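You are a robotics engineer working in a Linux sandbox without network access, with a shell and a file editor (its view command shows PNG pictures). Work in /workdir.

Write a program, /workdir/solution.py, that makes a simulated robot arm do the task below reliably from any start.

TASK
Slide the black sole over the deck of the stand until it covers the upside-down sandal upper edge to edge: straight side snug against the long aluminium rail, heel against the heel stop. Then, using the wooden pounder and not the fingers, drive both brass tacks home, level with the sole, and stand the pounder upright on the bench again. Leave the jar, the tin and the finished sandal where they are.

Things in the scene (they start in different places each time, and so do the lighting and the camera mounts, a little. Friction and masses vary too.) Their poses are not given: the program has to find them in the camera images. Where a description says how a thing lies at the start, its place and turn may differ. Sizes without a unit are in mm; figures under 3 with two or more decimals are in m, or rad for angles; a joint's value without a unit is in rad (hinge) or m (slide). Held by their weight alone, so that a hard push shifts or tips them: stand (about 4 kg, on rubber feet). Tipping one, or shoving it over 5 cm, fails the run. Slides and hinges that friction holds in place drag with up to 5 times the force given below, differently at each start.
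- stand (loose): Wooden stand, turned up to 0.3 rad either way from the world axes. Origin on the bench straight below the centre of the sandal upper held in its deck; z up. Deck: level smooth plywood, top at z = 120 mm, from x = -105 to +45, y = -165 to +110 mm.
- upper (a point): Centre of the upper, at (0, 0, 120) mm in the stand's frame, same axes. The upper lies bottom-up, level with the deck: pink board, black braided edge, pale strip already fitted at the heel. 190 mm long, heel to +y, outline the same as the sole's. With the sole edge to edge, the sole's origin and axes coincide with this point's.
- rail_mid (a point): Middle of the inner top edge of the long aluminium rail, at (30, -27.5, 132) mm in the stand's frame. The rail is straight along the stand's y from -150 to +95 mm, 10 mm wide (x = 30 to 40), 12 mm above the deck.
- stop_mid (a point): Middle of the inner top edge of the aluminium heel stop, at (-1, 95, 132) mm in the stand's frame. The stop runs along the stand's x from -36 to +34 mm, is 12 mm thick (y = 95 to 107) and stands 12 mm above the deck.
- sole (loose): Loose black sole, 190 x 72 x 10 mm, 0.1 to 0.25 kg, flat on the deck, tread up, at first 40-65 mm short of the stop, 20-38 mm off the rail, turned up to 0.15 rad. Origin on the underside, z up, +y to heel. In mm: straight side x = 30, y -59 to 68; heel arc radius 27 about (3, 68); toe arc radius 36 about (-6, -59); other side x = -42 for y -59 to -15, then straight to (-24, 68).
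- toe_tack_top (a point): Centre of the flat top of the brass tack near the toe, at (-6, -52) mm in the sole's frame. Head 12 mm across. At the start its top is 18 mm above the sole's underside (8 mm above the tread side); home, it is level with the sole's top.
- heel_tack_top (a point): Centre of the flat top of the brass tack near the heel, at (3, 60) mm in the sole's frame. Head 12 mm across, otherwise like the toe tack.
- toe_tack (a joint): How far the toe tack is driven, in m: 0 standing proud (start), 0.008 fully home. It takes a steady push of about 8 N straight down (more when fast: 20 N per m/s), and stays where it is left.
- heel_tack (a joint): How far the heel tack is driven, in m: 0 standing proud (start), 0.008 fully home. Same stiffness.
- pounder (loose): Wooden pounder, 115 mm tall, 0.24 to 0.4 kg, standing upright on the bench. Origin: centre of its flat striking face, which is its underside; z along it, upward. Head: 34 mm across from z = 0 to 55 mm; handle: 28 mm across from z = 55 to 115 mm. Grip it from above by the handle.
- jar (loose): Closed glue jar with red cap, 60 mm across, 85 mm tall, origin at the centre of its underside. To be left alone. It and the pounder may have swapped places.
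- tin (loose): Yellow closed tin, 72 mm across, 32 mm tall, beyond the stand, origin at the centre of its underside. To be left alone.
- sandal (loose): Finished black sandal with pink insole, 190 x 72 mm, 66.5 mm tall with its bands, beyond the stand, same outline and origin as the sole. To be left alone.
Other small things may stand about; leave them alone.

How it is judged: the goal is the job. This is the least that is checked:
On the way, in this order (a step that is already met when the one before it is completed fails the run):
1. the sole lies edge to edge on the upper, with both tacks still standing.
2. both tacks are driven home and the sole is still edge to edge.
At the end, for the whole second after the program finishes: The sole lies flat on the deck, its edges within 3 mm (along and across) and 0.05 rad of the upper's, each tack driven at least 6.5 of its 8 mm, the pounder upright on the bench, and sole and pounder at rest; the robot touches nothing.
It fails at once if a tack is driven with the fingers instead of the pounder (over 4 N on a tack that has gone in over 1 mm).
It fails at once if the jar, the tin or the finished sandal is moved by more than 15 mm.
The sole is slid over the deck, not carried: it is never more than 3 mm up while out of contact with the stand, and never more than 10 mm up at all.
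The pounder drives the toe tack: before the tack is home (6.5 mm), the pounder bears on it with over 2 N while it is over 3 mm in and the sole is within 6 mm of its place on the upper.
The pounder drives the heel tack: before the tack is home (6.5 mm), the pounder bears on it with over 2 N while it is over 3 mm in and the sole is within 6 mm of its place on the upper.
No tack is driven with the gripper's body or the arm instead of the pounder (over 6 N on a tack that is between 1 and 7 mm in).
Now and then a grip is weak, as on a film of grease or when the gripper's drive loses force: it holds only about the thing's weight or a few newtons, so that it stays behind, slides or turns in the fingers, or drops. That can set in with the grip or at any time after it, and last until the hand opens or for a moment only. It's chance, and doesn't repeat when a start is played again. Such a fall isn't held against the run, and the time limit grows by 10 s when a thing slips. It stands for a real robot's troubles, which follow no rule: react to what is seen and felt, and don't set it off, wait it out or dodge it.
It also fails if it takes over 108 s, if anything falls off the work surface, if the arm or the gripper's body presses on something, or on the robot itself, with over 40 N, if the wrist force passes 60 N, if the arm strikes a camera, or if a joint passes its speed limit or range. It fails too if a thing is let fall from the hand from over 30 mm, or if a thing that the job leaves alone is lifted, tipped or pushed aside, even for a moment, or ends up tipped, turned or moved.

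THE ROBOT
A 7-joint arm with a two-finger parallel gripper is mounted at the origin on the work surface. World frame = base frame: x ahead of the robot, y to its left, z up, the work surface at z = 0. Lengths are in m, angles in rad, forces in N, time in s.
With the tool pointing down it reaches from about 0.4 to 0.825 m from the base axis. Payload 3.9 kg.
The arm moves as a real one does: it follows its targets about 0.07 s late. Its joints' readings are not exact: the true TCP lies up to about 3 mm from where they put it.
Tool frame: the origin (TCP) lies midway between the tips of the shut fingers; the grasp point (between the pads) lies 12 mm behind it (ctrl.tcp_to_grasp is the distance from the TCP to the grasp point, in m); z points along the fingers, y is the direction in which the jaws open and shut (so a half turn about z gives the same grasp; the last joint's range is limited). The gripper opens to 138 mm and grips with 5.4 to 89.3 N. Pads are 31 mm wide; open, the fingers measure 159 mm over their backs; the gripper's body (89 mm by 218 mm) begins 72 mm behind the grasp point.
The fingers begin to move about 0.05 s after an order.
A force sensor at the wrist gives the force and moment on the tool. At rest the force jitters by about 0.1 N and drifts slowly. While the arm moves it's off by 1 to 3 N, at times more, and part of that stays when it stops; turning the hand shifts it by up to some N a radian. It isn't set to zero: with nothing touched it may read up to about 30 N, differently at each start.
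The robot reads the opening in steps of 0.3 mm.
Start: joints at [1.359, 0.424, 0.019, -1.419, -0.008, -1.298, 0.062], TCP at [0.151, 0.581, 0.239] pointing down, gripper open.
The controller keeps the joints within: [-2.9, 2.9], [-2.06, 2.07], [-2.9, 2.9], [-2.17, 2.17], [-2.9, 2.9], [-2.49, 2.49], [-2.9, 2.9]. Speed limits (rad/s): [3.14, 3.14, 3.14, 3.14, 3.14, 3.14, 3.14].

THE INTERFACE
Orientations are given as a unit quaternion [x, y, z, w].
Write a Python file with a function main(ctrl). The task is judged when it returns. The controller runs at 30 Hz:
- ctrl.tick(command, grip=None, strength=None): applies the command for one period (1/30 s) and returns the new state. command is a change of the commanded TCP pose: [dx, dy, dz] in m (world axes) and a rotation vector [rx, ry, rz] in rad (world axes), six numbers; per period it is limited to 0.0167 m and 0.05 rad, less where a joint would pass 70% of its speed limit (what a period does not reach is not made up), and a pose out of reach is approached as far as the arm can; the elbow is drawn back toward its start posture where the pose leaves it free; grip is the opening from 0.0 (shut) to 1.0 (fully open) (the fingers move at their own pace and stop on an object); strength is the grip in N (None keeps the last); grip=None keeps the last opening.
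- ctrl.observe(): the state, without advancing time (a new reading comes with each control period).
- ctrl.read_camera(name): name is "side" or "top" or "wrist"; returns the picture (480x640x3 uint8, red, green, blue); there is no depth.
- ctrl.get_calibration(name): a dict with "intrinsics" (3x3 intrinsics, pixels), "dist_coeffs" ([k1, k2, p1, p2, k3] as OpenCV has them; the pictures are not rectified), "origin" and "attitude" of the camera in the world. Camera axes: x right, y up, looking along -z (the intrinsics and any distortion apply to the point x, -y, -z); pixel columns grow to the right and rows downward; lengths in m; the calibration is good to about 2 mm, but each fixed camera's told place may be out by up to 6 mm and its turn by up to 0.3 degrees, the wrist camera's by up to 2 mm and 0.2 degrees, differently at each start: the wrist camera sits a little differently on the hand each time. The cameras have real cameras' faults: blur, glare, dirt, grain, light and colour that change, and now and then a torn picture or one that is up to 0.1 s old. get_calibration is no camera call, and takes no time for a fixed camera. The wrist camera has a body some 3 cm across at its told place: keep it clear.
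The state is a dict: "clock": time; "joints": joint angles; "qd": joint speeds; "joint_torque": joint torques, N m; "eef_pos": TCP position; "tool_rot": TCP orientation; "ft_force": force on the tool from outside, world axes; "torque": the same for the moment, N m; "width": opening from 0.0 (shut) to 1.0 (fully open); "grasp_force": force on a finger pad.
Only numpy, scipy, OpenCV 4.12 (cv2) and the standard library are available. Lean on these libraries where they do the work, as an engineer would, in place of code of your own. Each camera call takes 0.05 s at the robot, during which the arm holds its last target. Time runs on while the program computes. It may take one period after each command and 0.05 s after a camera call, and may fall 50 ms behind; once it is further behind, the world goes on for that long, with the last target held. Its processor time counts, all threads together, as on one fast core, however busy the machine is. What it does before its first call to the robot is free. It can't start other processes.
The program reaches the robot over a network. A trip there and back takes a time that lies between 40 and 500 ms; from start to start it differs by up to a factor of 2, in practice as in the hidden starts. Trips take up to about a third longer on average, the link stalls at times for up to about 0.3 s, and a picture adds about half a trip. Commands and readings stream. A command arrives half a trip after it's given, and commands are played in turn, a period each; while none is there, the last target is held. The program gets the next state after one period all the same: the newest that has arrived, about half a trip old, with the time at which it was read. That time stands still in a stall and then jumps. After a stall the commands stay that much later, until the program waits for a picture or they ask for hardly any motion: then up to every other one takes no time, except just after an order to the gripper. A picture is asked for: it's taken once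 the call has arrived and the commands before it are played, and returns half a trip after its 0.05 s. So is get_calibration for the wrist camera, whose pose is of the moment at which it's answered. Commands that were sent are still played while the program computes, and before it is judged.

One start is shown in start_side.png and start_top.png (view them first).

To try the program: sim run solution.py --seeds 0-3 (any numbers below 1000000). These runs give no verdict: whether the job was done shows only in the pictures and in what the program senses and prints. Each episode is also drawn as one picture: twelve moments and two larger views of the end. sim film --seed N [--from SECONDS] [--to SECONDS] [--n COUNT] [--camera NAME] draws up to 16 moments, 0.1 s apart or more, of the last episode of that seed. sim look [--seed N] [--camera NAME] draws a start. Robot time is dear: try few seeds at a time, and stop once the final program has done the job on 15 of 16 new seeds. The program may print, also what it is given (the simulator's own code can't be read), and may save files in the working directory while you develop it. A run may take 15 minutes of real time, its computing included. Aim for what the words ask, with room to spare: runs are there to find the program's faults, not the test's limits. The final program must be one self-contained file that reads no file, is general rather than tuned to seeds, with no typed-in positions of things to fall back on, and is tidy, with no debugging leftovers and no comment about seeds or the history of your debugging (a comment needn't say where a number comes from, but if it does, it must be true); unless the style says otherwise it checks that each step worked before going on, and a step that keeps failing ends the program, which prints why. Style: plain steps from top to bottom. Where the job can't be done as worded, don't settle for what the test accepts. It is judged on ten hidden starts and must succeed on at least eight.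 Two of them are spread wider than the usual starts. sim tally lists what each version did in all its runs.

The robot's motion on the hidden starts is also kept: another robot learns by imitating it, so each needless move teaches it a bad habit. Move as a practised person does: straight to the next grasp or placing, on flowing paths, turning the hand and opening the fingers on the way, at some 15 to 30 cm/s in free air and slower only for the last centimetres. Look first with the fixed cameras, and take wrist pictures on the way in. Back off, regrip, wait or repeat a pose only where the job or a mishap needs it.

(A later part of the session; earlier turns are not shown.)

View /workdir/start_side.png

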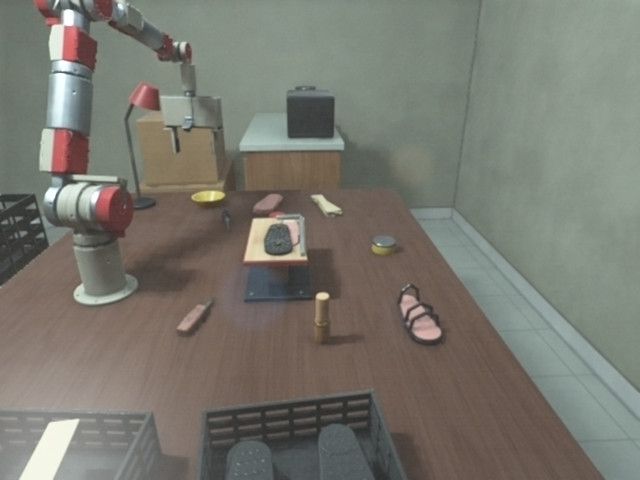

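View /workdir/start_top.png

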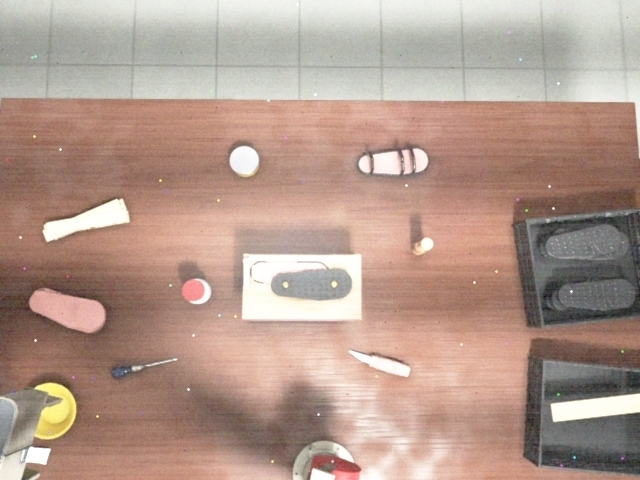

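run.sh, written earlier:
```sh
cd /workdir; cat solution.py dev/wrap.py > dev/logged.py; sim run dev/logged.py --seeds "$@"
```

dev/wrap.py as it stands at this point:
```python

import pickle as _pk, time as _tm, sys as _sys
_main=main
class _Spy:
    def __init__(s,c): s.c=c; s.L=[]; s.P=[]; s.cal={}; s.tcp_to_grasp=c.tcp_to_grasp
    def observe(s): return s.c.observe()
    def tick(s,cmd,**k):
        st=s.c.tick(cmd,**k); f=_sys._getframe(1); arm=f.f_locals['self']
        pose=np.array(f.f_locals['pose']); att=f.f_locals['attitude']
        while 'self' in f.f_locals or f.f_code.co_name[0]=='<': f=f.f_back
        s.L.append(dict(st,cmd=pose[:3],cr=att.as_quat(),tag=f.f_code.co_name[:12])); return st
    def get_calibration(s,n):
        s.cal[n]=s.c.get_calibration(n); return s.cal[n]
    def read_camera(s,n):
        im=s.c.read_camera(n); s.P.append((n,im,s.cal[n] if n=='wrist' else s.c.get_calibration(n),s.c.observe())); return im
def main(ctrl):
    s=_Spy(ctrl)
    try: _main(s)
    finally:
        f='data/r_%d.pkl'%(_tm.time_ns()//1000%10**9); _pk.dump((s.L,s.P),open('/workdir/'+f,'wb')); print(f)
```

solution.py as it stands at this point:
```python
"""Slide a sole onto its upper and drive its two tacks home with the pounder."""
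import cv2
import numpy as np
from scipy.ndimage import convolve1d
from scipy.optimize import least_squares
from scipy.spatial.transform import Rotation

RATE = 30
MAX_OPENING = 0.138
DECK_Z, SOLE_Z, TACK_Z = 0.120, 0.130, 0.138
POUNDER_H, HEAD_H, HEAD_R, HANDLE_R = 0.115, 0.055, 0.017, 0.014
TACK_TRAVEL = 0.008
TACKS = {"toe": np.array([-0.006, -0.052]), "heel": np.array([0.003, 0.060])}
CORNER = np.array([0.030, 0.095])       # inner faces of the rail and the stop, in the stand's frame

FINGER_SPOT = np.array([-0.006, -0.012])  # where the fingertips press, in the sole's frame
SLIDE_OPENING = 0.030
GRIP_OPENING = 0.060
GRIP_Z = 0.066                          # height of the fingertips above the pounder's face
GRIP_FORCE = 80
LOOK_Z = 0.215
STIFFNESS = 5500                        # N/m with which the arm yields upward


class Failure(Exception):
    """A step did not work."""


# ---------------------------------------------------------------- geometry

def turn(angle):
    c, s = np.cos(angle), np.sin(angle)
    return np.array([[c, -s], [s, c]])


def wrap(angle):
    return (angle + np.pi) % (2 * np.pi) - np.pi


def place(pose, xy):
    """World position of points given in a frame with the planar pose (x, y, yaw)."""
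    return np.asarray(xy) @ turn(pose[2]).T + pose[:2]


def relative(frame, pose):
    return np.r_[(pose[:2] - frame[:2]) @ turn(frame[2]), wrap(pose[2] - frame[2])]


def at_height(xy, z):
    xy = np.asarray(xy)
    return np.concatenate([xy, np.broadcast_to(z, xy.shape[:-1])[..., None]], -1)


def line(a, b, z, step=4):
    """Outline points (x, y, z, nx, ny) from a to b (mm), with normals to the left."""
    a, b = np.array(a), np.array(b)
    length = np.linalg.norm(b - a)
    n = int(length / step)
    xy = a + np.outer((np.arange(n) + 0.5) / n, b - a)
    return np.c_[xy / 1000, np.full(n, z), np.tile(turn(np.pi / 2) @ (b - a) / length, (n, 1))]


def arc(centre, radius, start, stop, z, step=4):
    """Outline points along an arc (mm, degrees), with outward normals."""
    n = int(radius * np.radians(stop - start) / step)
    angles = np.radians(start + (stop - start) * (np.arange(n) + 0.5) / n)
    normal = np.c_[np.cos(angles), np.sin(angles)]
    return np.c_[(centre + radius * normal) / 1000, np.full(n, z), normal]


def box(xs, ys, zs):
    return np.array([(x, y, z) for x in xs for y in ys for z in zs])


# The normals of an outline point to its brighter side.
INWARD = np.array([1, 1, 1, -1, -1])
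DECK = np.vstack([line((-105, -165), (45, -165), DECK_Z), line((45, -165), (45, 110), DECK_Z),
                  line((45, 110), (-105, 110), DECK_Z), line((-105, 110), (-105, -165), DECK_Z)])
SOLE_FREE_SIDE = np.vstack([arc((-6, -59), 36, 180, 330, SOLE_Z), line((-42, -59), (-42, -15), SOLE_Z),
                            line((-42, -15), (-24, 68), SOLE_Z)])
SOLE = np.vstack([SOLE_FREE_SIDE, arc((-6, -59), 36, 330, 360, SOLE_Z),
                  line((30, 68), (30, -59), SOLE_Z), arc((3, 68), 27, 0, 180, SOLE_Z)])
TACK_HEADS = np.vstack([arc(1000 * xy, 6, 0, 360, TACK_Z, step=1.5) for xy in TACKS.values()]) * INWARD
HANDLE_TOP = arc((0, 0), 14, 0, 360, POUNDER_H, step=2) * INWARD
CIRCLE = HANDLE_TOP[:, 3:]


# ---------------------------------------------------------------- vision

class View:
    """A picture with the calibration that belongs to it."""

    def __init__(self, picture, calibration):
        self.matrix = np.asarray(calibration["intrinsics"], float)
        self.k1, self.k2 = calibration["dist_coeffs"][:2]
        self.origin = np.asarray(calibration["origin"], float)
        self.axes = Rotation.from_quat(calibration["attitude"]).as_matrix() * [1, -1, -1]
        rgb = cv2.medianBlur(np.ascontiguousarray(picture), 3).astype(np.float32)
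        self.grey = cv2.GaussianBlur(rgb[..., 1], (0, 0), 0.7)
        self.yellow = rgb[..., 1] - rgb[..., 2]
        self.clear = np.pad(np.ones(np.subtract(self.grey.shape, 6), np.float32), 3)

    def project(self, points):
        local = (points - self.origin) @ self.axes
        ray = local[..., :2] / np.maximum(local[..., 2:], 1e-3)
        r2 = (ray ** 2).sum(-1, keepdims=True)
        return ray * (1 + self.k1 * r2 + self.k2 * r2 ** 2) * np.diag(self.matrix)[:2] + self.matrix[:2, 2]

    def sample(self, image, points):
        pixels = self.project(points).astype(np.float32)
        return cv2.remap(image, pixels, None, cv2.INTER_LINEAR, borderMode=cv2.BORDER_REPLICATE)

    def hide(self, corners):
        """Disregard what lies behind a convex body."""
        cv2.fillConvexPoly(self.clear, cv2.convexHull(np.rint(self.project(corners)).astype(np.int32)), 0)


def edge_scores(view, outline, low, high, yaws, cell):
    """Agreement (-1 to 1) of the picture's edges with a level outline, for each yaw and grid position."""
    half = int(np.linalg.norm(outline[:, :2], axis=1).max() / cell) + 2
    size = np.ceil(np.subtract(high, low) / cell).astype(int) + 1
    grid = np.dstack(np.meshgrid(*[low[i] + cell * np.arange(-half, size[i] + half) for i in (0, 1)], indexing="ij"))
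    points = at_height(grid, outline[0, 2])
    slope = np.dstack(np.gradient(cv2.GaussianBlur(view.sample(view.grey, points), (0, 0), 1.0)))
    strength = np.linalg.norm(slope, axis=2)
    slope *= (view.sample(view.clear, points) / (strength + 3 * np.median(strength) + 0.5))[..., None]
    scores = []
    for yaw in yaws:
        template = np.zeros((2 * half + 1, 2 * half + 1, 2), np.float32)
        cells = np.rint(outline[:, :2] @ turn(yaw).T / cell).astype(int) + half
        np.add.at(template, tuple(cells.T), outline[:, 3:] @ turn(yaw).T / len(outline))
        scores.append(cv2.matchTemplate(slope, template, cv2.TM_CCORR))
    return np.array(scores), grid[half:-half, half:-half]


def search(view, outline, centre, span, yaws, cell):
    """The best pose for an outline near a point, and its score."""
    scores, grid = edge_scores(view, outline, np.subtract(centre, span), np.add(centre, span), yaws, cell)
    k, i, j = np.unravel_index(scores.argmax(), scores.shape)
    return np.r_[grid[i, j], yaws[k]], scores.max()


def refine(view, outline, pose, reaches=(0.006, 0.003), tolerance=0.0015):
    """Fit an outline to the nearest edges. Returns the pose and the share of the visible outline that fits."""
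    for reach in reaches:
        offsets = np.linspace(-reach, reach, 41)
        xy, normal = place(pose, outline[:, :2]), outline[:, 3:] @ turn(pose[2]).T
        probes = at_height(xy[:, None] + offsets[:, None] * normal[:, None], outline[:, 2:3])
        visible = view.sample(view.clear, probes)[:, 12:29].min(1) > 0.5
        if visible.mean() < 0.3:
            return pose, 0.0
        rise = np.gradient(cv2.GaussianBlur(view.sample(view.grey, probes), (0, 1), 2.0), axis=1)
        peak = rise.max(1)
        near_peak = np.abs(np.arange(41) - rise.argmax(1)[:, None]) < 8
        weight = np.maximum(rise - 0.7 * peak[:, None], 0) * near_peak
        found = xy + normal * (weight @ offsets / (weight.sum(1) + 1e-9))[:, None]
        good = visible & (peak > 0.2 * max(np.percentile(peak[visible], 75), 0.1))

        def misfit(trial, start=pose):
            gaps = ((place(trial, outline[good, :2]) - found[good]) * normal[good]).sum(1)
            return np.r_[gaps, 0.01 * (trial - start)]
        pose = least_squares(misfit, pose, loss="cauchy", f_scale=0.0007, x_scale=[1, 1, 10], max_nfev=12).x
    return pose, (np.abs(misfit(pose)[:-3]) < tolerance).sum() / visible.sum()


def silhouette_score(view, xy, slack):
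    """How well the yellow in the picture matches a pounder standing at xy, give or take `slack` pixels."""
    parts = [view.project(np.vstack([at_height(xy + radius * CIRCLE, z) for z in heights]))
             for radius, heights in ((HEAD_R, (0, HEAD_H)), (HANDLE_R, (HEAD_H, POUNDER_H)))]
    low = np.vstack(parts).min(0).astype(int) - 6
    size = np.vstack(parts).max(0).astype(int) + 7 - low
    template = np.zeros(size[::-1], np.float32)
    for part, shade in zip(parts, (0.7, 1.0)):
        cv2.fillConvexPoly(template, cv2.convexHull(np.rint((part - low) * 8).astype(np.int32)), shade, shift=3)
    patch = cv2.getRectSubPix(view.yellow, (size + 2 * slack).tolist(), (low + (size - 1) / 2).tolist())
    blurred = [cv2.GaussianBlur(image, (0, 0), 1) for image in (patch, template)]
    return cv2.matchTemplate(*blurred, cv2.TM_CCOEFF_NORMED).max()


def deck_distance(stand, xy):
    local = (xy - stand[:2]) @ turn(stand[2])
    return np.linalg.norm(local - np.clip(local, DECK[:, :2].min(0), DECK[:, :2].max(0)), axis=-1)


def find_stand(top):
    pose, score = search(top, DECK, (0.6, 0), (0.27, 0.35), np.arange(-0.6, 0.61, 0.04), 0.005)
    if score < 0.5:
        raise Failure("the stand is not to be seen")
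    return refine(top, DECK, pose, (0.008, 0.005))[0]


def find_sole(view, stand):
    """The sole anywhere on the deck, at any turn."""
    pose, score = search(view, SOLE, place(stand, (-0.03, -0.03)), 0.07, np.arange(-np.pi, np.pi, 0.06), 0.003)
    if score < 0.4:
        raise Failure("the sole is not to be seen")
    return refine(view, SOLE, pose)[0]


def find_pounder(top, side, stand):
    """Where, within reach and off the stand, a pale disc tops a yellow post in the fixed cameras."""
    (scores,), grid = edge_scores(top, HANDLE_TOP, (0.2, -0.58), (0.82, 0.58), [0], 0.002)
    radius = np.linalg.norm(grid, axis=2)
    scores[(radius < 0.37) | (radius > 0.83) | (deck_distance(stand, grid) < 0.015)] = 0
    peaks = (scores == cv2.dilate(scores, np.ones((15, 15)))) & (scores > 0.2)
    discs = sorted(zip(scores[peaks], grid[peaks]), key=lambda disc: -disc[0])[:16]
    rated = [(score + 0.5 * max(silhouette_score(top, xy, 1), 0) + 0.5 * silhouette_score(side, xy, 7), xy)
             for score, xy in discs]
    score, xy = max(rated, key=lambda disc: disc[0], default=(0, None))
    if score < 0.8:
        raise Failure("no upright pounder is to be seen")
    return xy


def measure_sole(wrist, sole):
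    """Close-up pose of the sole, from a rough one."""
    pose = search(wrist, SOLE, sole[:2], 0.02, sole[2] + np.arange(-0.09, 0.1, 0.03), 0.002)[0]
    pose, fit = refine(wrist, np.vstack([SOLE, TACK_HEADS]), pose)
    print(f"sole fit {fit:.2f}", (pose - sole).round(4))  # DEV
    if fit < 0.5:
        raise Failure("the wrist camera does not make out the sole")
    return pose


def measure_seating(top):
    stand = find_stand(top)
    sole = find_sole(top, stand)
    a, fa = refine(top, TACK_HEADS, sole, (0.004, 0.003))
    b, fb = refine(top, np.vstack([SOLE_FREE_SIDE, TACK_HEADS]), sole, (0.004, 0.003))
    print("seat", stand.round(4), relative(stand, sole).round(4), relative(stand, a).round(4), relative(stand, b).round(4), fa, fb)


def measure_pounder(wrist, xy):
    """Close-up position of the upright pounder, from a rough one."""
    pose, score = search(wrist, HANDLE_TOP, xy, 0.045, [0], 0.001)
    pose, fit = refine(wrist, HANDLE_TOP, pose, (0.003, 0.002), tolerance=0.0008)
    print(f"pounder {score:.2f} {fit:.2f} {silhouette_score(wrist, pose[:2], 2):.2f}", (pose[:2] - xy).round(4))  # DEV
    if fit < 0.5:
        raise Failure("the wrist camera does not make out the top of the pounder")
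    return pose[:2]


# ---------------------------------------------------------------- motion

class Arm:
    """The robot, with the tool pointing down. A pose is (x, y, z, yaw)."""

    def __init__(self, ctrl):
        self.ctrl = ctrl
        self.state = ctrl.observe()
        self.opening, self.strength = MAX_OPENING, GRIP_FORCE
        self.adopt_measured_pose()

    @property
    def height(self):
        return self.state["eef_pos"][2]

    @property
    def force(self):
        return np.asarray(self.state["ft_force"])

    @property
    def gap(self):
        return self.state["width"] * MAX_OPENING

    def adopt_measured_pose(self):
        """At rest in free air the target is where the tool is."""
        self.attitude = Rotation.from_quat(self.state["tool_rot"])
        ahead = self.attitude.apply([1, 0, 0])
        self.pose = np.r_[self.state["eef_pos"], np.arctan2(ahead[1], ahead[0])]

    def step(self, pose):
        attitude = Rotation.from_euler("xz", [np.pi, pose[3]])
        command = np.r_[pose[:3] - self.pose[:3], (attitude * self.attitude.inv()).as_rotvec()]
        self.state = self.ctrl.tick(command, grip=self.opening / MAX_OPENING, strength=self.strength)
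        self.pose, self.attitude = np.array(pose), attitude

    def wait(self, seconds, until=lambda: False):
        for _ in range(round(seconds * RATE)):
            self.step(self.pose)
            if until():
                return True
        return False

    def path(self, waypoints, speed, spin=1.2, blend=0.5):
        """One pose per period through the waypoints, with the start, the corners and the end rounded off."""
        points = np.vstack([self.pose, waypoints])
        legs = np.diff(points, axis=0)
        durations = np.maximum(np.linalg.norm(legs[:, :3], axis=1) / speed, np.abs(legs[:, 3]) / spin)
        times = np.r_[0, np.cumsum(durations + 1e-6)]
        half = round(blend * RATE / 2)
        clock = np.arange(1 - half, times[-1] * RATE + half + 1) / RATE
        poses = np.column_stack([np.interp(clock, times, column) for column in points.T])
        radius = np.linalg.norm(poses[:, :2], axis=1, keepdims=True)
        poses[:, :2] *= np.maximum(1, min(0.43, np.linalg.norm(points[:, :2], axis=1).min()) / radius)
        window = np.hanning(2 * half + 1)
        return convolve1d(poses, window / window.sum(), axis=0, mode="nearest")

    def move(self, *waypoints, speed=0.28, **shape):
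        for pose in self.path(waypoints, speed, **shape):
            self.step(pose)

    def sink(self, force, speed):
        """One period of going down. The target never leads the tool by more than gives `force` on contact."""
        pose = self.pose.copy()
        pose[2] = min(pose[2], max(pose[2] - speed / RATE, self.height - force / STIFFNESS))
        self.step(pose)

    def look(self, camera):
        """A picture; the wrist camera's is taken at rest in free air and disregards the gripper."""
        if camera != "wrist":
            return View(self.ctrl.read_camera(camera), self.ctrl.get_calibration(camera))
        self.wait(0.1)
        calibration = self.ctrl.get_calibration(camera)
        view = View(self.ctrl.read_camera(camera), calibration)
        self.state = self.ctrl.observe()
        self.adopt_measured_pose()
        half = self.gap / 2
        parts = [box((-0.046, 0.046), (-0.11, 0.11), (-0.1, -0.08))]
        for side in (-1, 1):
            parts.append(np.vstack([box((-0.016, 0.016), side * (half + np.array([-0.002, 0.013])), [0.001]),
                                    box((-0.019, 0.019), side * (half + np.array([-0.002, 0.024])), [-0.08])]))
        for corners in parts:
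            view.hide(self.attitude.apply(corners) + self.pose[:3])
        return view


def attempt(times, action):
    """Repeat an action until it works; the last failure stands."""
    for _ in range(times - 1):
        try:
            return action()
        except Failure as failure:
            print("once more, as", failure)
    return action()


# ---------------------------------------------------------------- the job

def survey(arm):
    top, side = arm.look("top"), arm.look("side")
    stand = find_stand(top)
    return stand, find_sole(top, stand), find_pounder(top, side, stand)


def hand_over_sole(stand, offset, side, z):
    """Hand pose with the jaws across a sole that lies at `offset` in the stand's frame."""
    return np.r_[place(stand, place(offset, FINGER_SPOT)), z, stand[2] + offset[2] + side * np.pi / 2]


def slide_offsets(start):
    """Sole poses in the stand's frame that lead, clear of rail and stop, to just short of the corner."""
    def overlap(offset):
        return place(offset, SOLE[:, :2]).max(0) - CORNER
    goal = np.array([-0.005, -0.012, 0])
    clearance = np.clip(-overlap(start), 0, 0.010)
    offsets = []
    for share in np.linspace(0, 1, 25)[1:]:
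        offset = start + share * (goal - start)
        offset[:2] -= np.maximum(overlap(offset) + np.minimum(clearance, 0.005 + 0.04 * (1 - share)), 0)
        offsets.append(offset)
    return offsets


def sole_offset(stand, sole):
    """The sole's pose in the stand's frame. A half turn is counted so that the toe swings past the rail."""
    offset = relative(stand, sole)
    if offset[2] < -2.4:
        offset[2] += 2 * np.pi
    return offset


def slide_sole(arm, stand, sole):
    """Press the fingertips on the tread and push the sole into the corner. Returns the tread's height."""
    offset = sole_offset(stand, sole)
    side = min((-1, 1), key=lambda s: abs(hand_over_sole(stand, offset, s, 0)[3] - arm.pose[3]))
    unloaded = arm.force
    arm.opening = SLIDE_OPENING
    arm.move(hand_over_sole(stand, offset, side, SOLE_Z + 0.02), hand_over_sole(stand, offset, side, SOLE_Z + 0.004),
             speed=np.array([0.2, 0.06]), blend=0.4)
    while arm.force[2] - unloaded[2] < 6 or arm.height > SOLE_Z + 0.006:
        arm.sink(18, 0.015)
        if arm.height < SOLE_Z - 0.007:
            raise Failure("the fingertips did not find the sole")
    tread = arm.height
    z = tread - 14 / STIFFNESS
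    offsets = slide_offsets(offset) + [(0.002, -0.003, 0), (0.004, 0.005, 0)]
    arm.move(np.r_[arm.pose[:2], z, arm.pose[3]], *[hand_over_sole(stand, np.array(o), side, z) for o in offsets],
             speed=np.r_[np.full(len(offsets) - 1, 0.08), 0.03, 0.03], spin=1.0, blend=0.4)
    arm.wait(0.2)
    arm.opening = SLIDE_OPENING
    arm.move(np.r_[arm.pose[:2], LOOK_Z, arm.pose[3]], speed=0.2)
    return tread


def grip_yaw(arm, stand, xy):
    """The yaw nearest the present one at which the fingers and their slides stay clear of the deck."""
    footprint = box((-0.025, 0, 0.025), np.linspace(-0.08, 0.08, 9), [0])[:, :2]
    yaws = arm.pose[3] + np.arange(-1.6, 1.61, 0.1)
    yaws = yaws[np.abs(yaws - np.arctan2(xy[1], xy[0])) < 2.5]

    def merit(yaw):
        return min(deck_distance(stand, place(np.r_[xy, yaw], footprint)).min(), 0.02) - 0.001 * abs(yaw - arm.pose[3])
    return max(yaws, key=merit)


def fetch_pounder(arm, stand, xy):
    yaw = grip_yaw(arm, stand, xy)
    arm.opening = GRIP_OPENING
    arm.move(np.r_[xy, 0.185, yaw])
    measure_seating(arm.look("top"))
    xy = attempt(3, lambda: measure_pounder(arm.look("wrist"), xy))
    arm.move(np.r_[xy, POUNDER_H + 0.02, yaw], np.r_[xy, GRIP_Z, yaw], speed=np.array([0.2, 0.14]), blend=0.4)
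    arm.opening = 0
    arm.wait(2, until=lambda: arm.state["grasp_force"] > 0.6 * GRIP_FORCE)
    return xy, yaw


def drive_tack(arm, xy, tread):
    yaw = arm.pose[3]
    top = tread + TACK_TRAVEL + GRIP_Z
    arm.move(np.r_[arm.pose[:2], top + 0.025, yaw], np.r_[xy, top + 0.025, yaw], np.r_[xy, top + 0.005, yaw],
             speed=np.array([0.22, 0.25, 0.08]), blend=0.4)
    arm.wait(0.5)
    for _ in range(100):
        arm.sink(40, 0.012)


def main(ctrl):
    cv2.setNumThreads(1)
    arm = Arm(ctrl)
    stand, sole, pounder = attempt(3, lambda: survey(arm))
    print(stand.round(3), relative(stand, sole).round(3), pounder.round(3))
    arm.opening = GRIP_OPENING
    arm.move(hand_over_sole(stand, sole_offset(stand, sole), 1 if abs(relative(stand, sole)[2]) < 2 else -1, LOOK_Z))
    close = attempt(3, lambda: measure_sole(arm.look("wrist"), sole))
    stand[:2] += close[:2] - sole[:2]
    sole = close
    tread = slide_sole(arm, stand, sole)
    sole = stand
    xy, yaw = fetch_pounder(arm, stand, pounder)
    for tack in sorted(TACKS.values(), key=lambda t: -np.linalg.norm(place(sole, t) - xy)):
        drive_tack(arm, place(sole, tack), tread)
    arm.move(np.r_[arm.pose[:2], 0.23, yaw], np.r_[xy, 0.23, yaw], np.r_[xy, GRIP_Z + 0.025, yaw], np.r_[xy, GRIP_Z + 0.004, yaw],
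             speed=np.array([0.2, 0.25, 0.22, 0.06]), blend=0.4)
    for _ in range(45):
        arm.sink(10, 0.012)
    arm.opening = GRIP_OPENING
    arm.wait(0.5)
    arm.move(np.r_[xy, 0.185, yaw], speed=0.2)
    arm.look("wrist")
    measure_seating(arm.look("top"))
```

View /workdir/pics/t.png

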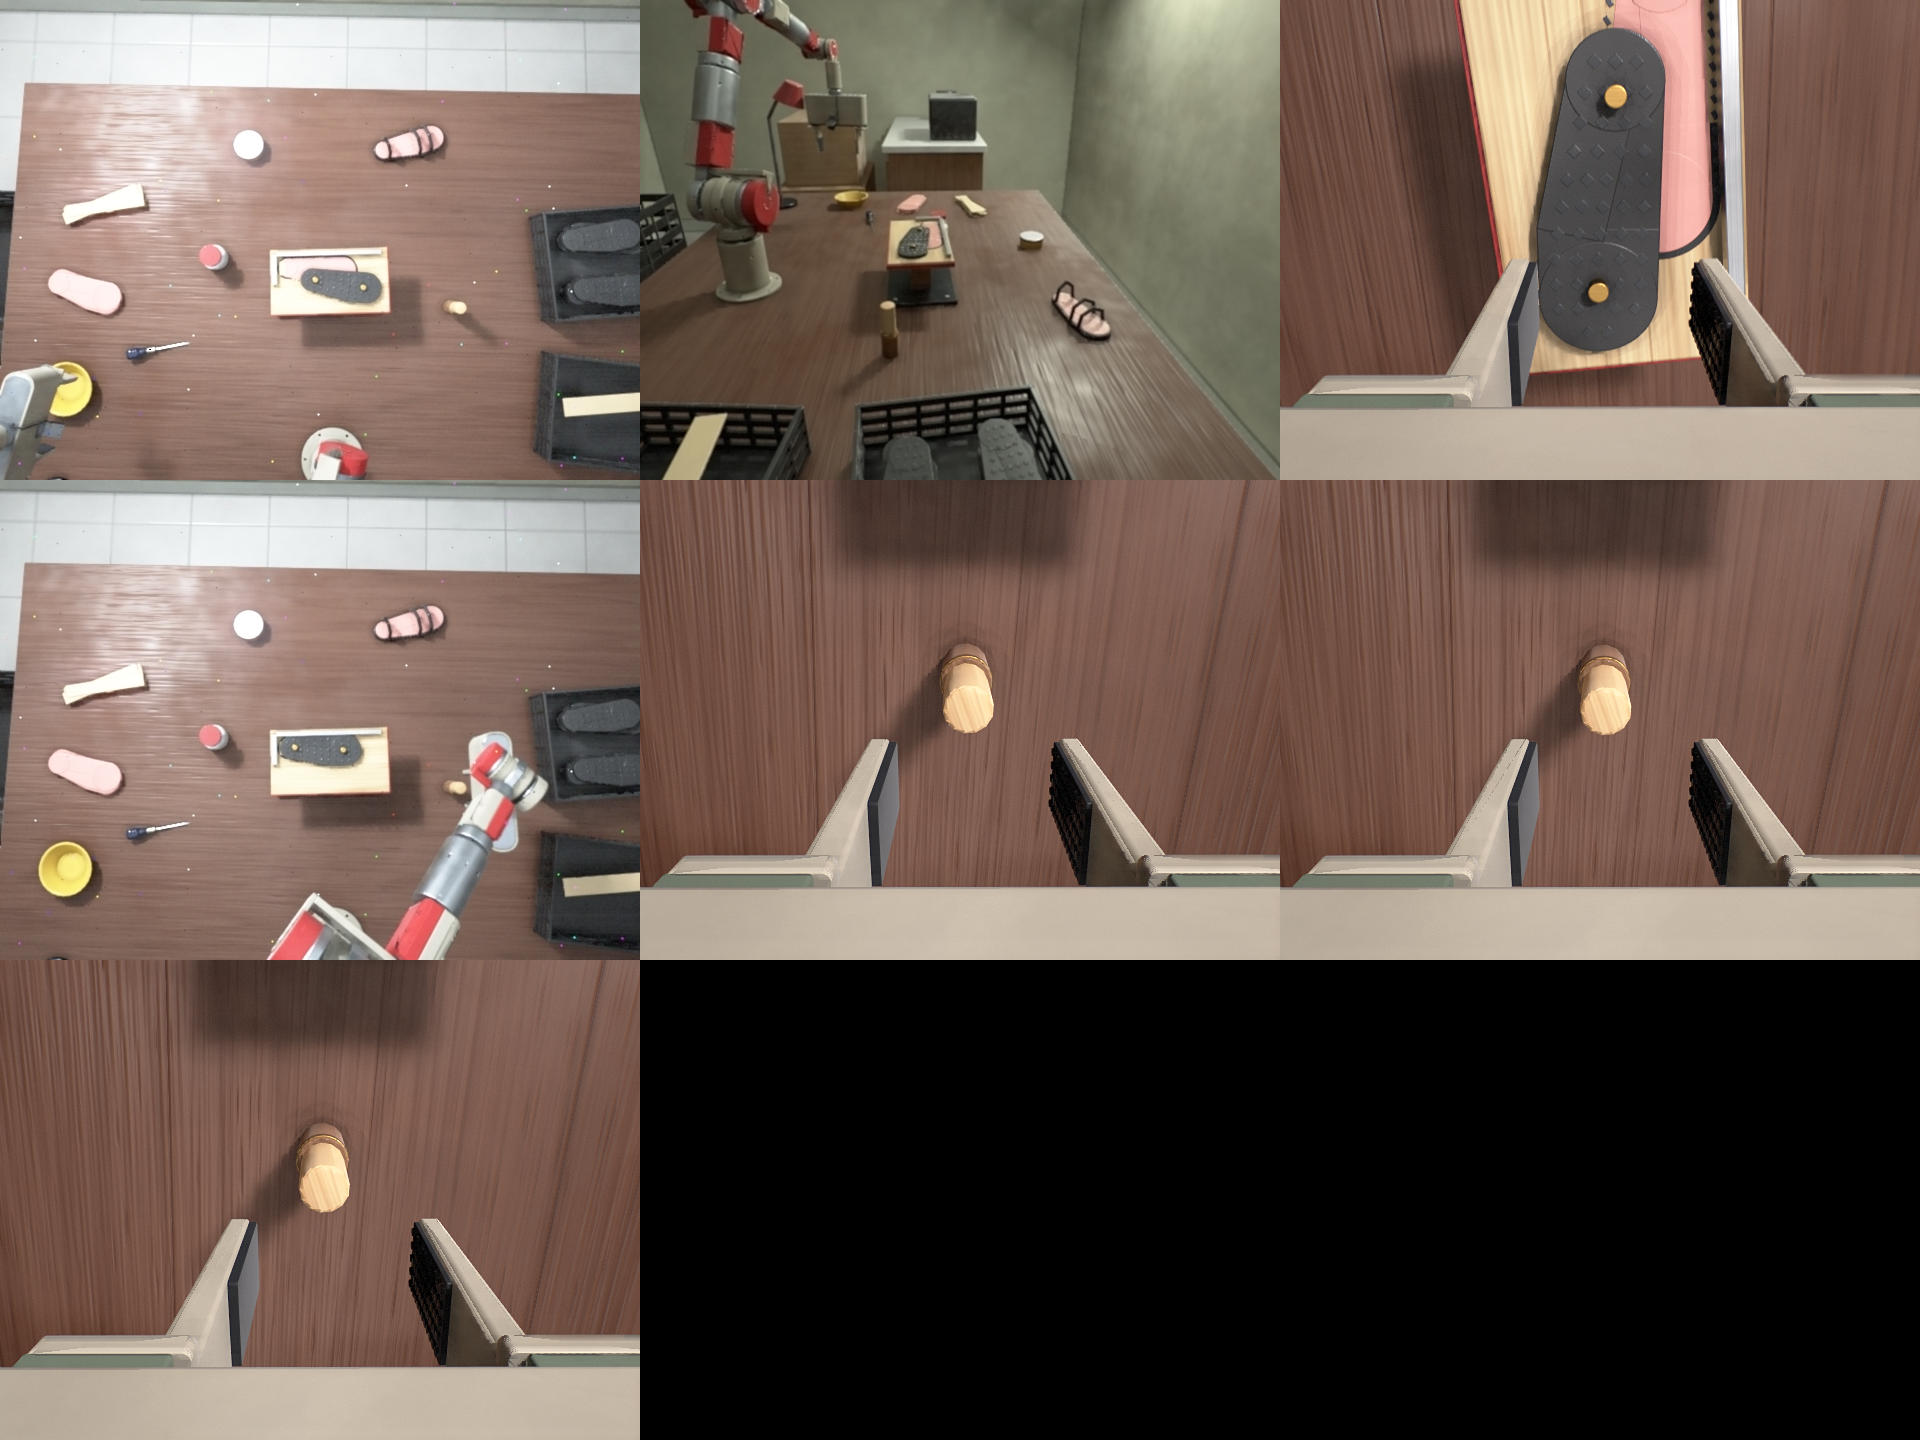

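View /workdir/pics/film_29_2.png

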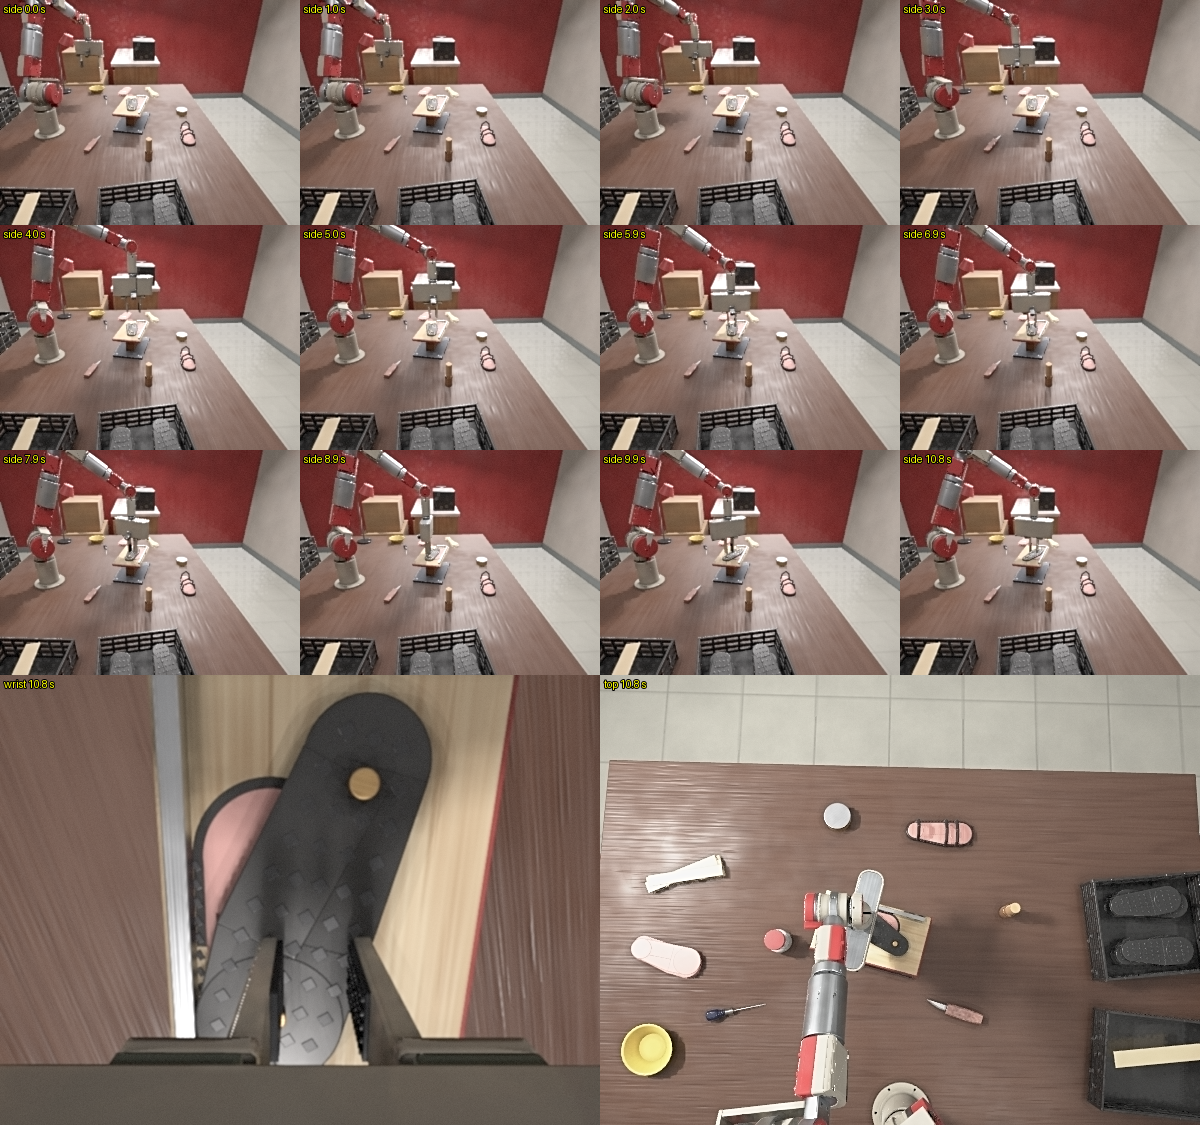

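```bash
cd /workdir; cat > dev/t5.py <<'E'
import sys;sys.path.insert(0,'.')
from solution import *
import pickle,glob
np.set_printoptions(precision=3,suppress=True,linewidth=200)
D=[pickle.load(open(f,'rb')) for f in sorted(glob.glob('data/cap_*'))]
print(np.std([d['st']['eef_pos'] for d in D],0))
D+=[dict(top=cv2.imread(f)[...,::-1],top_cal=D[0]['top_cal']) for f in sorted(glob.glob('data/looks/top*'))]
N=[]
for i,d in enumerate(D):
    v=View(d['top'],d['top_cal']); st=find_stand(v); so=find_sole(v,st); o=sole_offset(st,so)
    gap=CORNER-place(o,SOLE[:,:2]).max(0)
    if abs(o[2])>1:
        f=place(o,box((-.006-.052,-.006+.052),(-.037-.016,-.037+.016),[0])[:,:2])
        print(i,st,o,gap,'finger room',round(.03-f[:,0].max(),4))
    else: N.append(np.r_[st,o,gap])
N=np.array(N);print(N.min(0),N.max(0),len(N),sep='\n')
E
python3 dev/t5.py
```

```text
[0. 0. 0.]
1 [ 0.64  -0.015 -0.295] [-0.044 -0.054  2.987] [0.022 0.056] finger room 0.008
3 [ 0.508  0.107 -0.245] [-0.036 -0.032  3.45 ] [0.021 0.033] finger room 0.0168
10 [ 0.523 -0.054 -0.214] [-0.038 -0.024  3.031] [0.019 0.026] finger room 0.004
22 [ 0.555 -0.09   0.088] [-0.033 -0.052  3.212] [0.023 0.052] finger room 0.0069
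25 [0.565 0.026 0.045] [-0.049 -0.055  3.254] [0.039 0.054] finger room 0.0236
41 [ 0.565 -0.118 -0.1  ] [-0.047 -0.024  3.335] [0.039 0.024] finger room 0.0246
42 [ 0.675  0.033 -0.163] [-0.033 -0.061  3.217] [0.022 0.06 ] finger room 0.0065
49 [ 0.653  0.098 -0.186] [-0.053 -0.046  3.086] [0.037 0.047] finger room 0.0218
57 [0.484 0.081 0.037] [-0.034 -0.024  3.383] [0.023 0.024] finger room 0.0122
64 [ 0.644  0.089 -0.189] [-0.04  -0.054  3.039] [0.022 0.055] finger room 0.0071
78 [ 0.661 -0.035 -0.211] [-0.041 -0.047  3.052] [0.023 0.048] finger room 0.0081
[ 0.457 -0.104 -0.322 -0.053 -0.064 -0.15   0.011  0.019]
[ 0.701  0.182  0.28  -0.016 -0.018  0.291  0.053  0.064]
73
```

```bash
cd /workdir; python3 - <<'E'
s=open('solution.py').read()
a=s.index('FINGER_SPOT ='); b=s.index('GRIP_OPENING =')
s=s[:a]+'''# Where the inner corners of the two pads push the sole, in its frame: behind the toe and on the outer side.
PUSH_POINTS = np.array([(-0.0266, -0.0885), (-0.0344, 0.020)])
PUSH_OPENING = np.linalg.norm(PUSH_POINTS[1] - PUSH_POINTS[0])
PUSH_YAW = np.arctan2(*(PUSH_POINTS[1] - PUSH_POINTS[0])[::-1]) - np.pi / 2
PAD_WIDTH, FINGER_THICKNESS = 0.031, 0.0105
PUSH_HAND = np.r_[PUSH_POINTS.mean(0) - PAD_WIDTH / 2 * np.array([np.cos(PUSH_YAW), np.sin(PUSH_YAW)]), PUSH_YAW]
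PINCH_SPOT, SOLE_WIDTH = np.array([-0.006, -0.037]), 0.072   # where the sole's sides are parallel
SLIDE_Z = DECK_Z + 0.004
'''+s[b:]
s=s.replace('''        self.state = ctrl.observe()
        self.opening, self.strength = MAX_OPENING, GRIP_FORCE
        self.adopt_measured_pose()
''','''        self.opening, self.strength = MAX_OPENING, GRIP_FORCE
        self.state = ctrl.tick(np.zeros(6))
''')
a=s.index('    def adopt_measured_pose'); b=s.index('    def step')
s=s[:a]+'''    def take_bearings(self):
        """While the arm still rests at its start: note its pose and where the camera sits on the hand."""
        self.camera = self.ctrl.get_calibration("wrist")
        self.state = self.ctrl.observe()
        self.attitude = Rotation.from_quat(self.state["tool_rot"])
        ahead = self.attitude.apply([1, 0, 0])
        self.pose = np.r_[self.state["eef_pos"], np.arctan2(ahead[1], ahead[0])]
        self.mount = (self.attitude.inv().apply(self.camera["origin"] - self.pose[:3]),
                      self.attitude.inv() * Rotation.from_quat(self.camera["attitude"]))
        print("bearings", self.state["clock"], self.pose, self.mount[0])  # DEV

'''+s[b:]
a=s.index('        self.wait(0.1)\n        calibration'); b=s.index('        half = self.gap')
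s=s[:a]+'''        self.wait(0.2)
        picture = self.ctrl.read_camera(camera)
        self.state = self.ctrl.observe()
        tool, tcp = Rotation.from_quat(self.state["tool_rot"]), self.state["eef_pos"]
        view = View(picture, {**self.camera, "origin": tcp + tool.apply(self.mount[0]),
                              "attitude": (tool * self.mount[1]).as_quat()})
        print("look", (tcp - self.pose[:3]).round(4), np.abs(self.state["qd"]).max().round(3))  # DEV
'''+s[b:]
s=s.replace("view.hide(self.attitude.apply(corners) + self.pose[:3])","view.hide(tcp + tool.apply(corners))")
s=s.replace("spin=1.2, blend=0.5","spin=1.2, blend=0.7")
s=s.replace('''(0.003, 0.002), tolerance=0.0008)''','(0.003, 0.002))').replace('''    if fit < 0.5:
        raise Failure("the wrist camera does not make out the top''','''    if fit < 0.35:
        raise Failure("the wrist camera does not make out the top''')
a=s.index('def hand_over_sole'); b=s.index('def sole_offset')
s=s[:a]+'''def hand_at(stand, offset, hand, z):
    """World pose of a hand that is at `hand` in the frame of a sole at `offset` in the stand's frame."""
    offset = np.asarray(offset)
    return np.r_[place(stand, place(offset, hand[:2])), z, stand[2] + offset[2] + hand[2]]


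def pinch_hand(offset):
    """Jaws across the sole, the way round that keeps the wrist in range while it turns the sole."""
    return np.r_[PINCH_SPOT, -np.sign(offset[2]) * np.pi / 2]


def overlap(offset, outline):
    """How far an outline on a sole at `offset` reaches past the rail and the stop; negative when clear."""
    return place(offset, outline).max(0) - CORNER


def turn_sole(arm, stand, offset):
    """Pinch the sole's sides and swing it round on the deck until its heel points at the stop."""
    hand = pinch_hand(offset)
    pads = PINCH_SPOT + box((-1, 1), (-1, 1), [0])[:, :2] * (SOLE_WIDTH / 2 + FINGER_THICKNESS, PAD_WIDTH / 2)
    arm.opening = SOLE_WIDTH + np.clip(-overlap(offset, pads)[0], 0.005, 0.012)
    arm.move(hand_at(stand, offset, hand, SOLE_Z + 0.025), hand_at(stand, offset, hand, SLIDE_Z), speed=[0.2, 0.05])
    arm.opening, arm.strength = 0, 20
    arm.wait(1.5, until=lambda: arm.state["grasp_force"] > 8)
    outline = np.vstack([SOLE[:, :2], pads])
    goal = np.array([-0.028, -0.030, 0])
    waypoints = []
    for share in np.linspace(0, 1, 25)[1:]:
        step = offset + share * (goal - offset)
        step[:2] -= np.maximum(overlap(step, outline) + 0.012, 0)
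        waypoints.append(hand_at(stand, step, hand, SLIDE_Z))
    arm.move(*waypoints, speed=0.1)
    arm.opening = SOLE_WIDTH + 0.012
    arm.wait(0.25)
    return goal


def push_sole(arm, stand, offset):
    """Push the sole into the corner of rail and stop with the corners of both pads."""
    def at(x, y, yaw, z=SLIDE_Z):
        return hand_at(stand, (x, y, yaw), PUSH_HAND, z)
    behind = offset - (0.009, 0.005, 0)
    near = np.maximum(offset[:2], (-0.002, -0.008))
    arm.opening = PUSH_OPENING
    arm.move(at(*behind, SOLE_Z + 0.02), at(*behind), speed=[0.2, 0.07], blend=0.5)
    arm.move(at(*offset), at(*near, 0), at(0.005, 0.010, 0), speed=[0.05, 0.08, 0.035], blend=0.4)
    arm.wait(0.3)
    return [at(-0.004, -0.003, 0), at(-0.004, -0.003, 0, 0.185)]


'''+s[b:]
a=s.index('def slide_sole'); b=s.index('def grip_yaw')
s=s[:a]+s[b:]
s=s.replace('''def fetch_pounder(arm, stand, xy):
    yaw = grip_yaw(arm, stand, xy)
    arm.opening = GRIP_OPENING
    arm.move(np.r_[xy, 0.185, yaw])
''','''def fetch_pounder(arm, stand, xy, away):
    yaw = grip_yaw(arm, stand, xy)
    arm.move(*away, np.r_[xy, 0.185, yaw], speed=[0.05, 0.2, 0.28], blend=0.5)
    arm.opening, arm.strength = GRIP_OPENING, GRIP_FORCE
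''')
a=s.index('    arm.opening = GRIP_OPENING\n    arm.move(hand_over_sole'); b=s.index('    for tack in sorted')
s=s[:a]+'''    arm.take_bearings()
    offset = sole_offset(stand, sole)
    big = abs(offset[2]) > 0.5
    arm.opening = PUSH_OPENING
    arm.move(hand_at(stand, offset, pinch_hand(offset) if big else PUSH_HAND, LOOK_Z))
    close = attempt(3, lambda: measure_sole(arm.look("wrist"), sole))
    stand[:2] += close[:2] - sole[:2]
    offset = sole_offset(stand, close)
    if big:
        offset = turn_sole(arm, stand, offset)
        arm.move(np.r_[arm.pose[:2], 0.17, arm.pose[3]], hand_at(stand, offset, PUSH_HAND, LOOK_Z), speed=0.2)
        offset = sole_offset(stand, measure_sole(arm.look("wrist"), np.r_[place(stand, offset[:2]), stand[2]]))
        print(offset)
    away = push_sole(arm, stand, offset)
    sole, tread = stand, SOLE_Z
    xy, yaw = fetch_pounder(arm, stand, pounder, away)
'''+s[b:]
open('solution.py','w').write(s)
w=open('dev/wrap.py').read()
w=w.replace("st=s.c.tick(cmd,**k); f=_sys._getframe(1); arm=f.f_locals['self']","st=s.c.tick(cmd,**k); f=_sys._getframe(1)\n        if 'pose' not in f.f_locals: return st")
w=w.replace("s.cal[n]=s.c.get_calibration(n); return","s.cal[n]=s.c.get_calibration(n); s.cal[n+'_st']=s.c.observe(); return").replace("(s.L,s.P)","(s.L,s.P,s.cal)")
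open('dev/wrap.py','w').write(w)
E
sh dev/run.sh 2-3 --film
```

```text
seed 2: ran (43.47 s, 0.91 s of it while the program computed)
  peaks (forces smoothed over 0.04 s; joint_speed as a share of its limit): {'wrist_N': 9.65, 'joint_speed': 0.36}
  printed:
    [ 0.508  0.107 -0.245] [-0.036 -0.032 -2.83 ] [ 0.542 -0.28 ]
    bearings 1.2083 [0.14520278 0.57986001 0.2289949  1.31987128] [ 0.08178103 -0.0066837  -0.17970526]
    look [0.0051 0.0013 0.0094] 0.006
    sole fit 0.97 [-0.0061 -0.0009 -0.006 ]
    look [0.0053 0.0009 0.0103] 0.005
    sole fit 0.93 [0.0012 0.0002 0.0093]
    [-0.02690371 -0.02949995  0.00934475]
    seat [ 0.5079  0.1073 -0.2452] [-0.0208 -0.0208  0.0067] [-0.021  -0.0192  0.0056] [-0.0209 -0.0196  0.0065] 0.94 0.9238095238095239
    look [ 0.0038 -0.0034  0.0092] 0.047
    pounder 0.35 0.58 0.44 [ 0.0093 -0.0043]
    look [0.0053 0.001  0.0092] 0.003
    seat [ 0.5082  0.1082 -0.2471] [-0.0208 -0.0218  0.0109] [-0.0207 -0.0201  0.0126] [-0.0208 -0.0208  0.0087] 1.0 0.9238095238095239
    data/r_531867999.pkl
seed 3: ran (33.13 s, 0.88 s of it while the program computed)
  peaks (forces smoothed over 0.04 s; joint_speed as a share of its limit): {'wrist_N': 14.23, 'joint_speed': 0.39}
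  printed:
    [0.466 0.044 0.049] [-0.036 -0.055 -0.106] [ 0.384 -0.292]
    bearings 0.95 [0.14515578 0.57977158 0.2287838  1.31988082] [ 0.0817782  -0.0066971  -0.17967804]
    look [0.0058 0.0013 0.0089] 0.04
    sole fit 0.83 [-0.0003  0.0035 -0.0038]
    seat [0.4666 0.0435 0.0491] [-0.0216 -0.0222  0.0001] [-0.0209 -0.0208  0.001 ] [-0.022  -0.0218 -0.0029] 0.88 0.6095238095238096
    look [0.0061 0.0013 0.0085] 0.01
    pounder 0.53 0.56 0.54 [0.0108 0.0042]
    look [0.0051 0.0013 0.0092] 0.004
    seat [0.4666 0.0436 0.0498] [-0.0216 -0.0226 -0.0023] [-0.0203 -0.0212  0.0061] [-0.0218 -0.0216 -0.004 ] 0.94 0.6761904761904762
    data/r_523503328.pkl
seed 2 drawn, picture: /workdir/pics/film_31_2.png
seed 3 drawn, picture: /workdir/pics/film_31_3.png
2 run
```

```bash
cd /workdir; python3 - <<'E'
s=open('solution.py').read()
a=s.index('        self.state = ctrl.tick(np.zeros(6))'); b=s.index('    @property')
s=s[:a]+'''        self.camera = ctrl.get_calibration("wrist")
        self.state = ctrl.observe()
        tool = Rotation.from_quat(self.state["tool_rot"])
        self.mount = (tool.inv().apply(self.camera["origin"] - self.state["eef_pos"]),
                      tool.inv() * Rotation.from_quat(self.camera["attitude"]))
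        ahead = tool.apply([1, 0, 0])
        self.pose = np.r_[START_TCP, np.arctan2(ahead[1], ahead[0])]
        self.attitude = Rotation.from_euler("xz", [np.pi, self.pose[3]])
        print("bearings", self.state["clock"], self.mount[0])  # DEV

'''+s[b:]
a=s.index('    def take_bearings'); b=s.index('    def step')
s=s[:a]+s[b:]
s=s.replace("    arm.take_bearings()\n","").replace("MAX_OPENING = 0.138\n","MAX_OPENING = 0.138\nSTART_TCP = (0.151, 0.581, 0.239)       # the controller's first target, from which all commands count\n")
open('solution.py','w').write(s)
E
sh dev/run.sh 2-3 --film
```

```text
seed 2: ran (43.43 s, 0.88 s of it while the program computed)
  peaks (forces smoothed over 0.04 s; joint_speed as a share of its limit): {'wrist_N': 35.9, 'joint_speed': 0.36}
  printed:
    bearings 0.175 [ 0.08160794 -0.0068597  -0.17787433]
    [ 0.508  0.107 -0.244] [-0.036 -0.032 -2.832] [ 0.542 -0.28 ]
    look [-0.0009  0.0001 -0.0007] 0.007
    sole fit 1.00 [-0.007  -0.0014 -0.0155]
    look [-0.0001 -0.0002  0.0002] 0.002
    sole fit 0.93 [-0.0051  0.0015  0.0321]
    [-0.0332769  -0.02981684  0.03213322]
    seat [ 0.5079  0.1073 -0.2465] [0.0003 0.0001 0.0031] [-0.0002  0.0009  0.0086] [-0.0001  0.0006  0.0066] 1.0 0.9523809523809523
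    look [-0.0006 -0.0021 -0.0009] 0.017
    pounder 0.33 0.65 0.13 [0.011  0.0005]
    look [-0.0005 -0.0001 -0.0007] 0.003
    seat [ 0.5082  0.1081 -0.2469] [ 0.0003 -0.0012 -0.0017] [-0.0002 -0.0008 -0.003 ] [-0.0006 -0.0018  0.0092] 0.78 0.8761904761904762
    data/r_588114057.pkl
seed 3: ran (33.42 s, 0.92 s of it while the program computed)
  peaks (forces smoothed over 0.04 s; joint_speed as a share of its limit): {'wrist_N': 40.44, 'joint_speed': 0.36}
  printed:
    bearings 0.075 [ 0.08178272 -0.00671318 -0.17962541]
    [0.466 0.044 0.05 ] [-0.037 -0.055 -0.106] [ 0.384 -0.292]
    look [-0.0004  0.0002 -0.0017] 0.01
    sole fit 0.83 [-0.0002  0.0064  0.0033]
    seat [0.4666 0.0435 0.0495] [-0.0008 -0.0003  0.0107] [-0.0002  0.0007  0.028 ] [-0.0015  0.0001  0.0124] 0.88 0.6666666666666666
    look [ 0.0011 -0.0011 -0.0007] 0.012
    pounder 0.48 0.51 0.53 [0.011 0.004]
    look [-0.0005 -0.0001 -0.0007] 0.003
    seat [0.4665 0.0435 0.0492] [-0.0009 -0.0004  0.0135] [-0.0006  0.0008  0.0135] [-0.0027 -0.0007  0.0447] 0.36 0.49523809523809526
    data/r_576507703.pkl
seed 2 drawn, picture: /workdir/pics/film_33_2.png
seed 3 drawn, picture: /workdir/pics/film_33_3.png
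2 run
```

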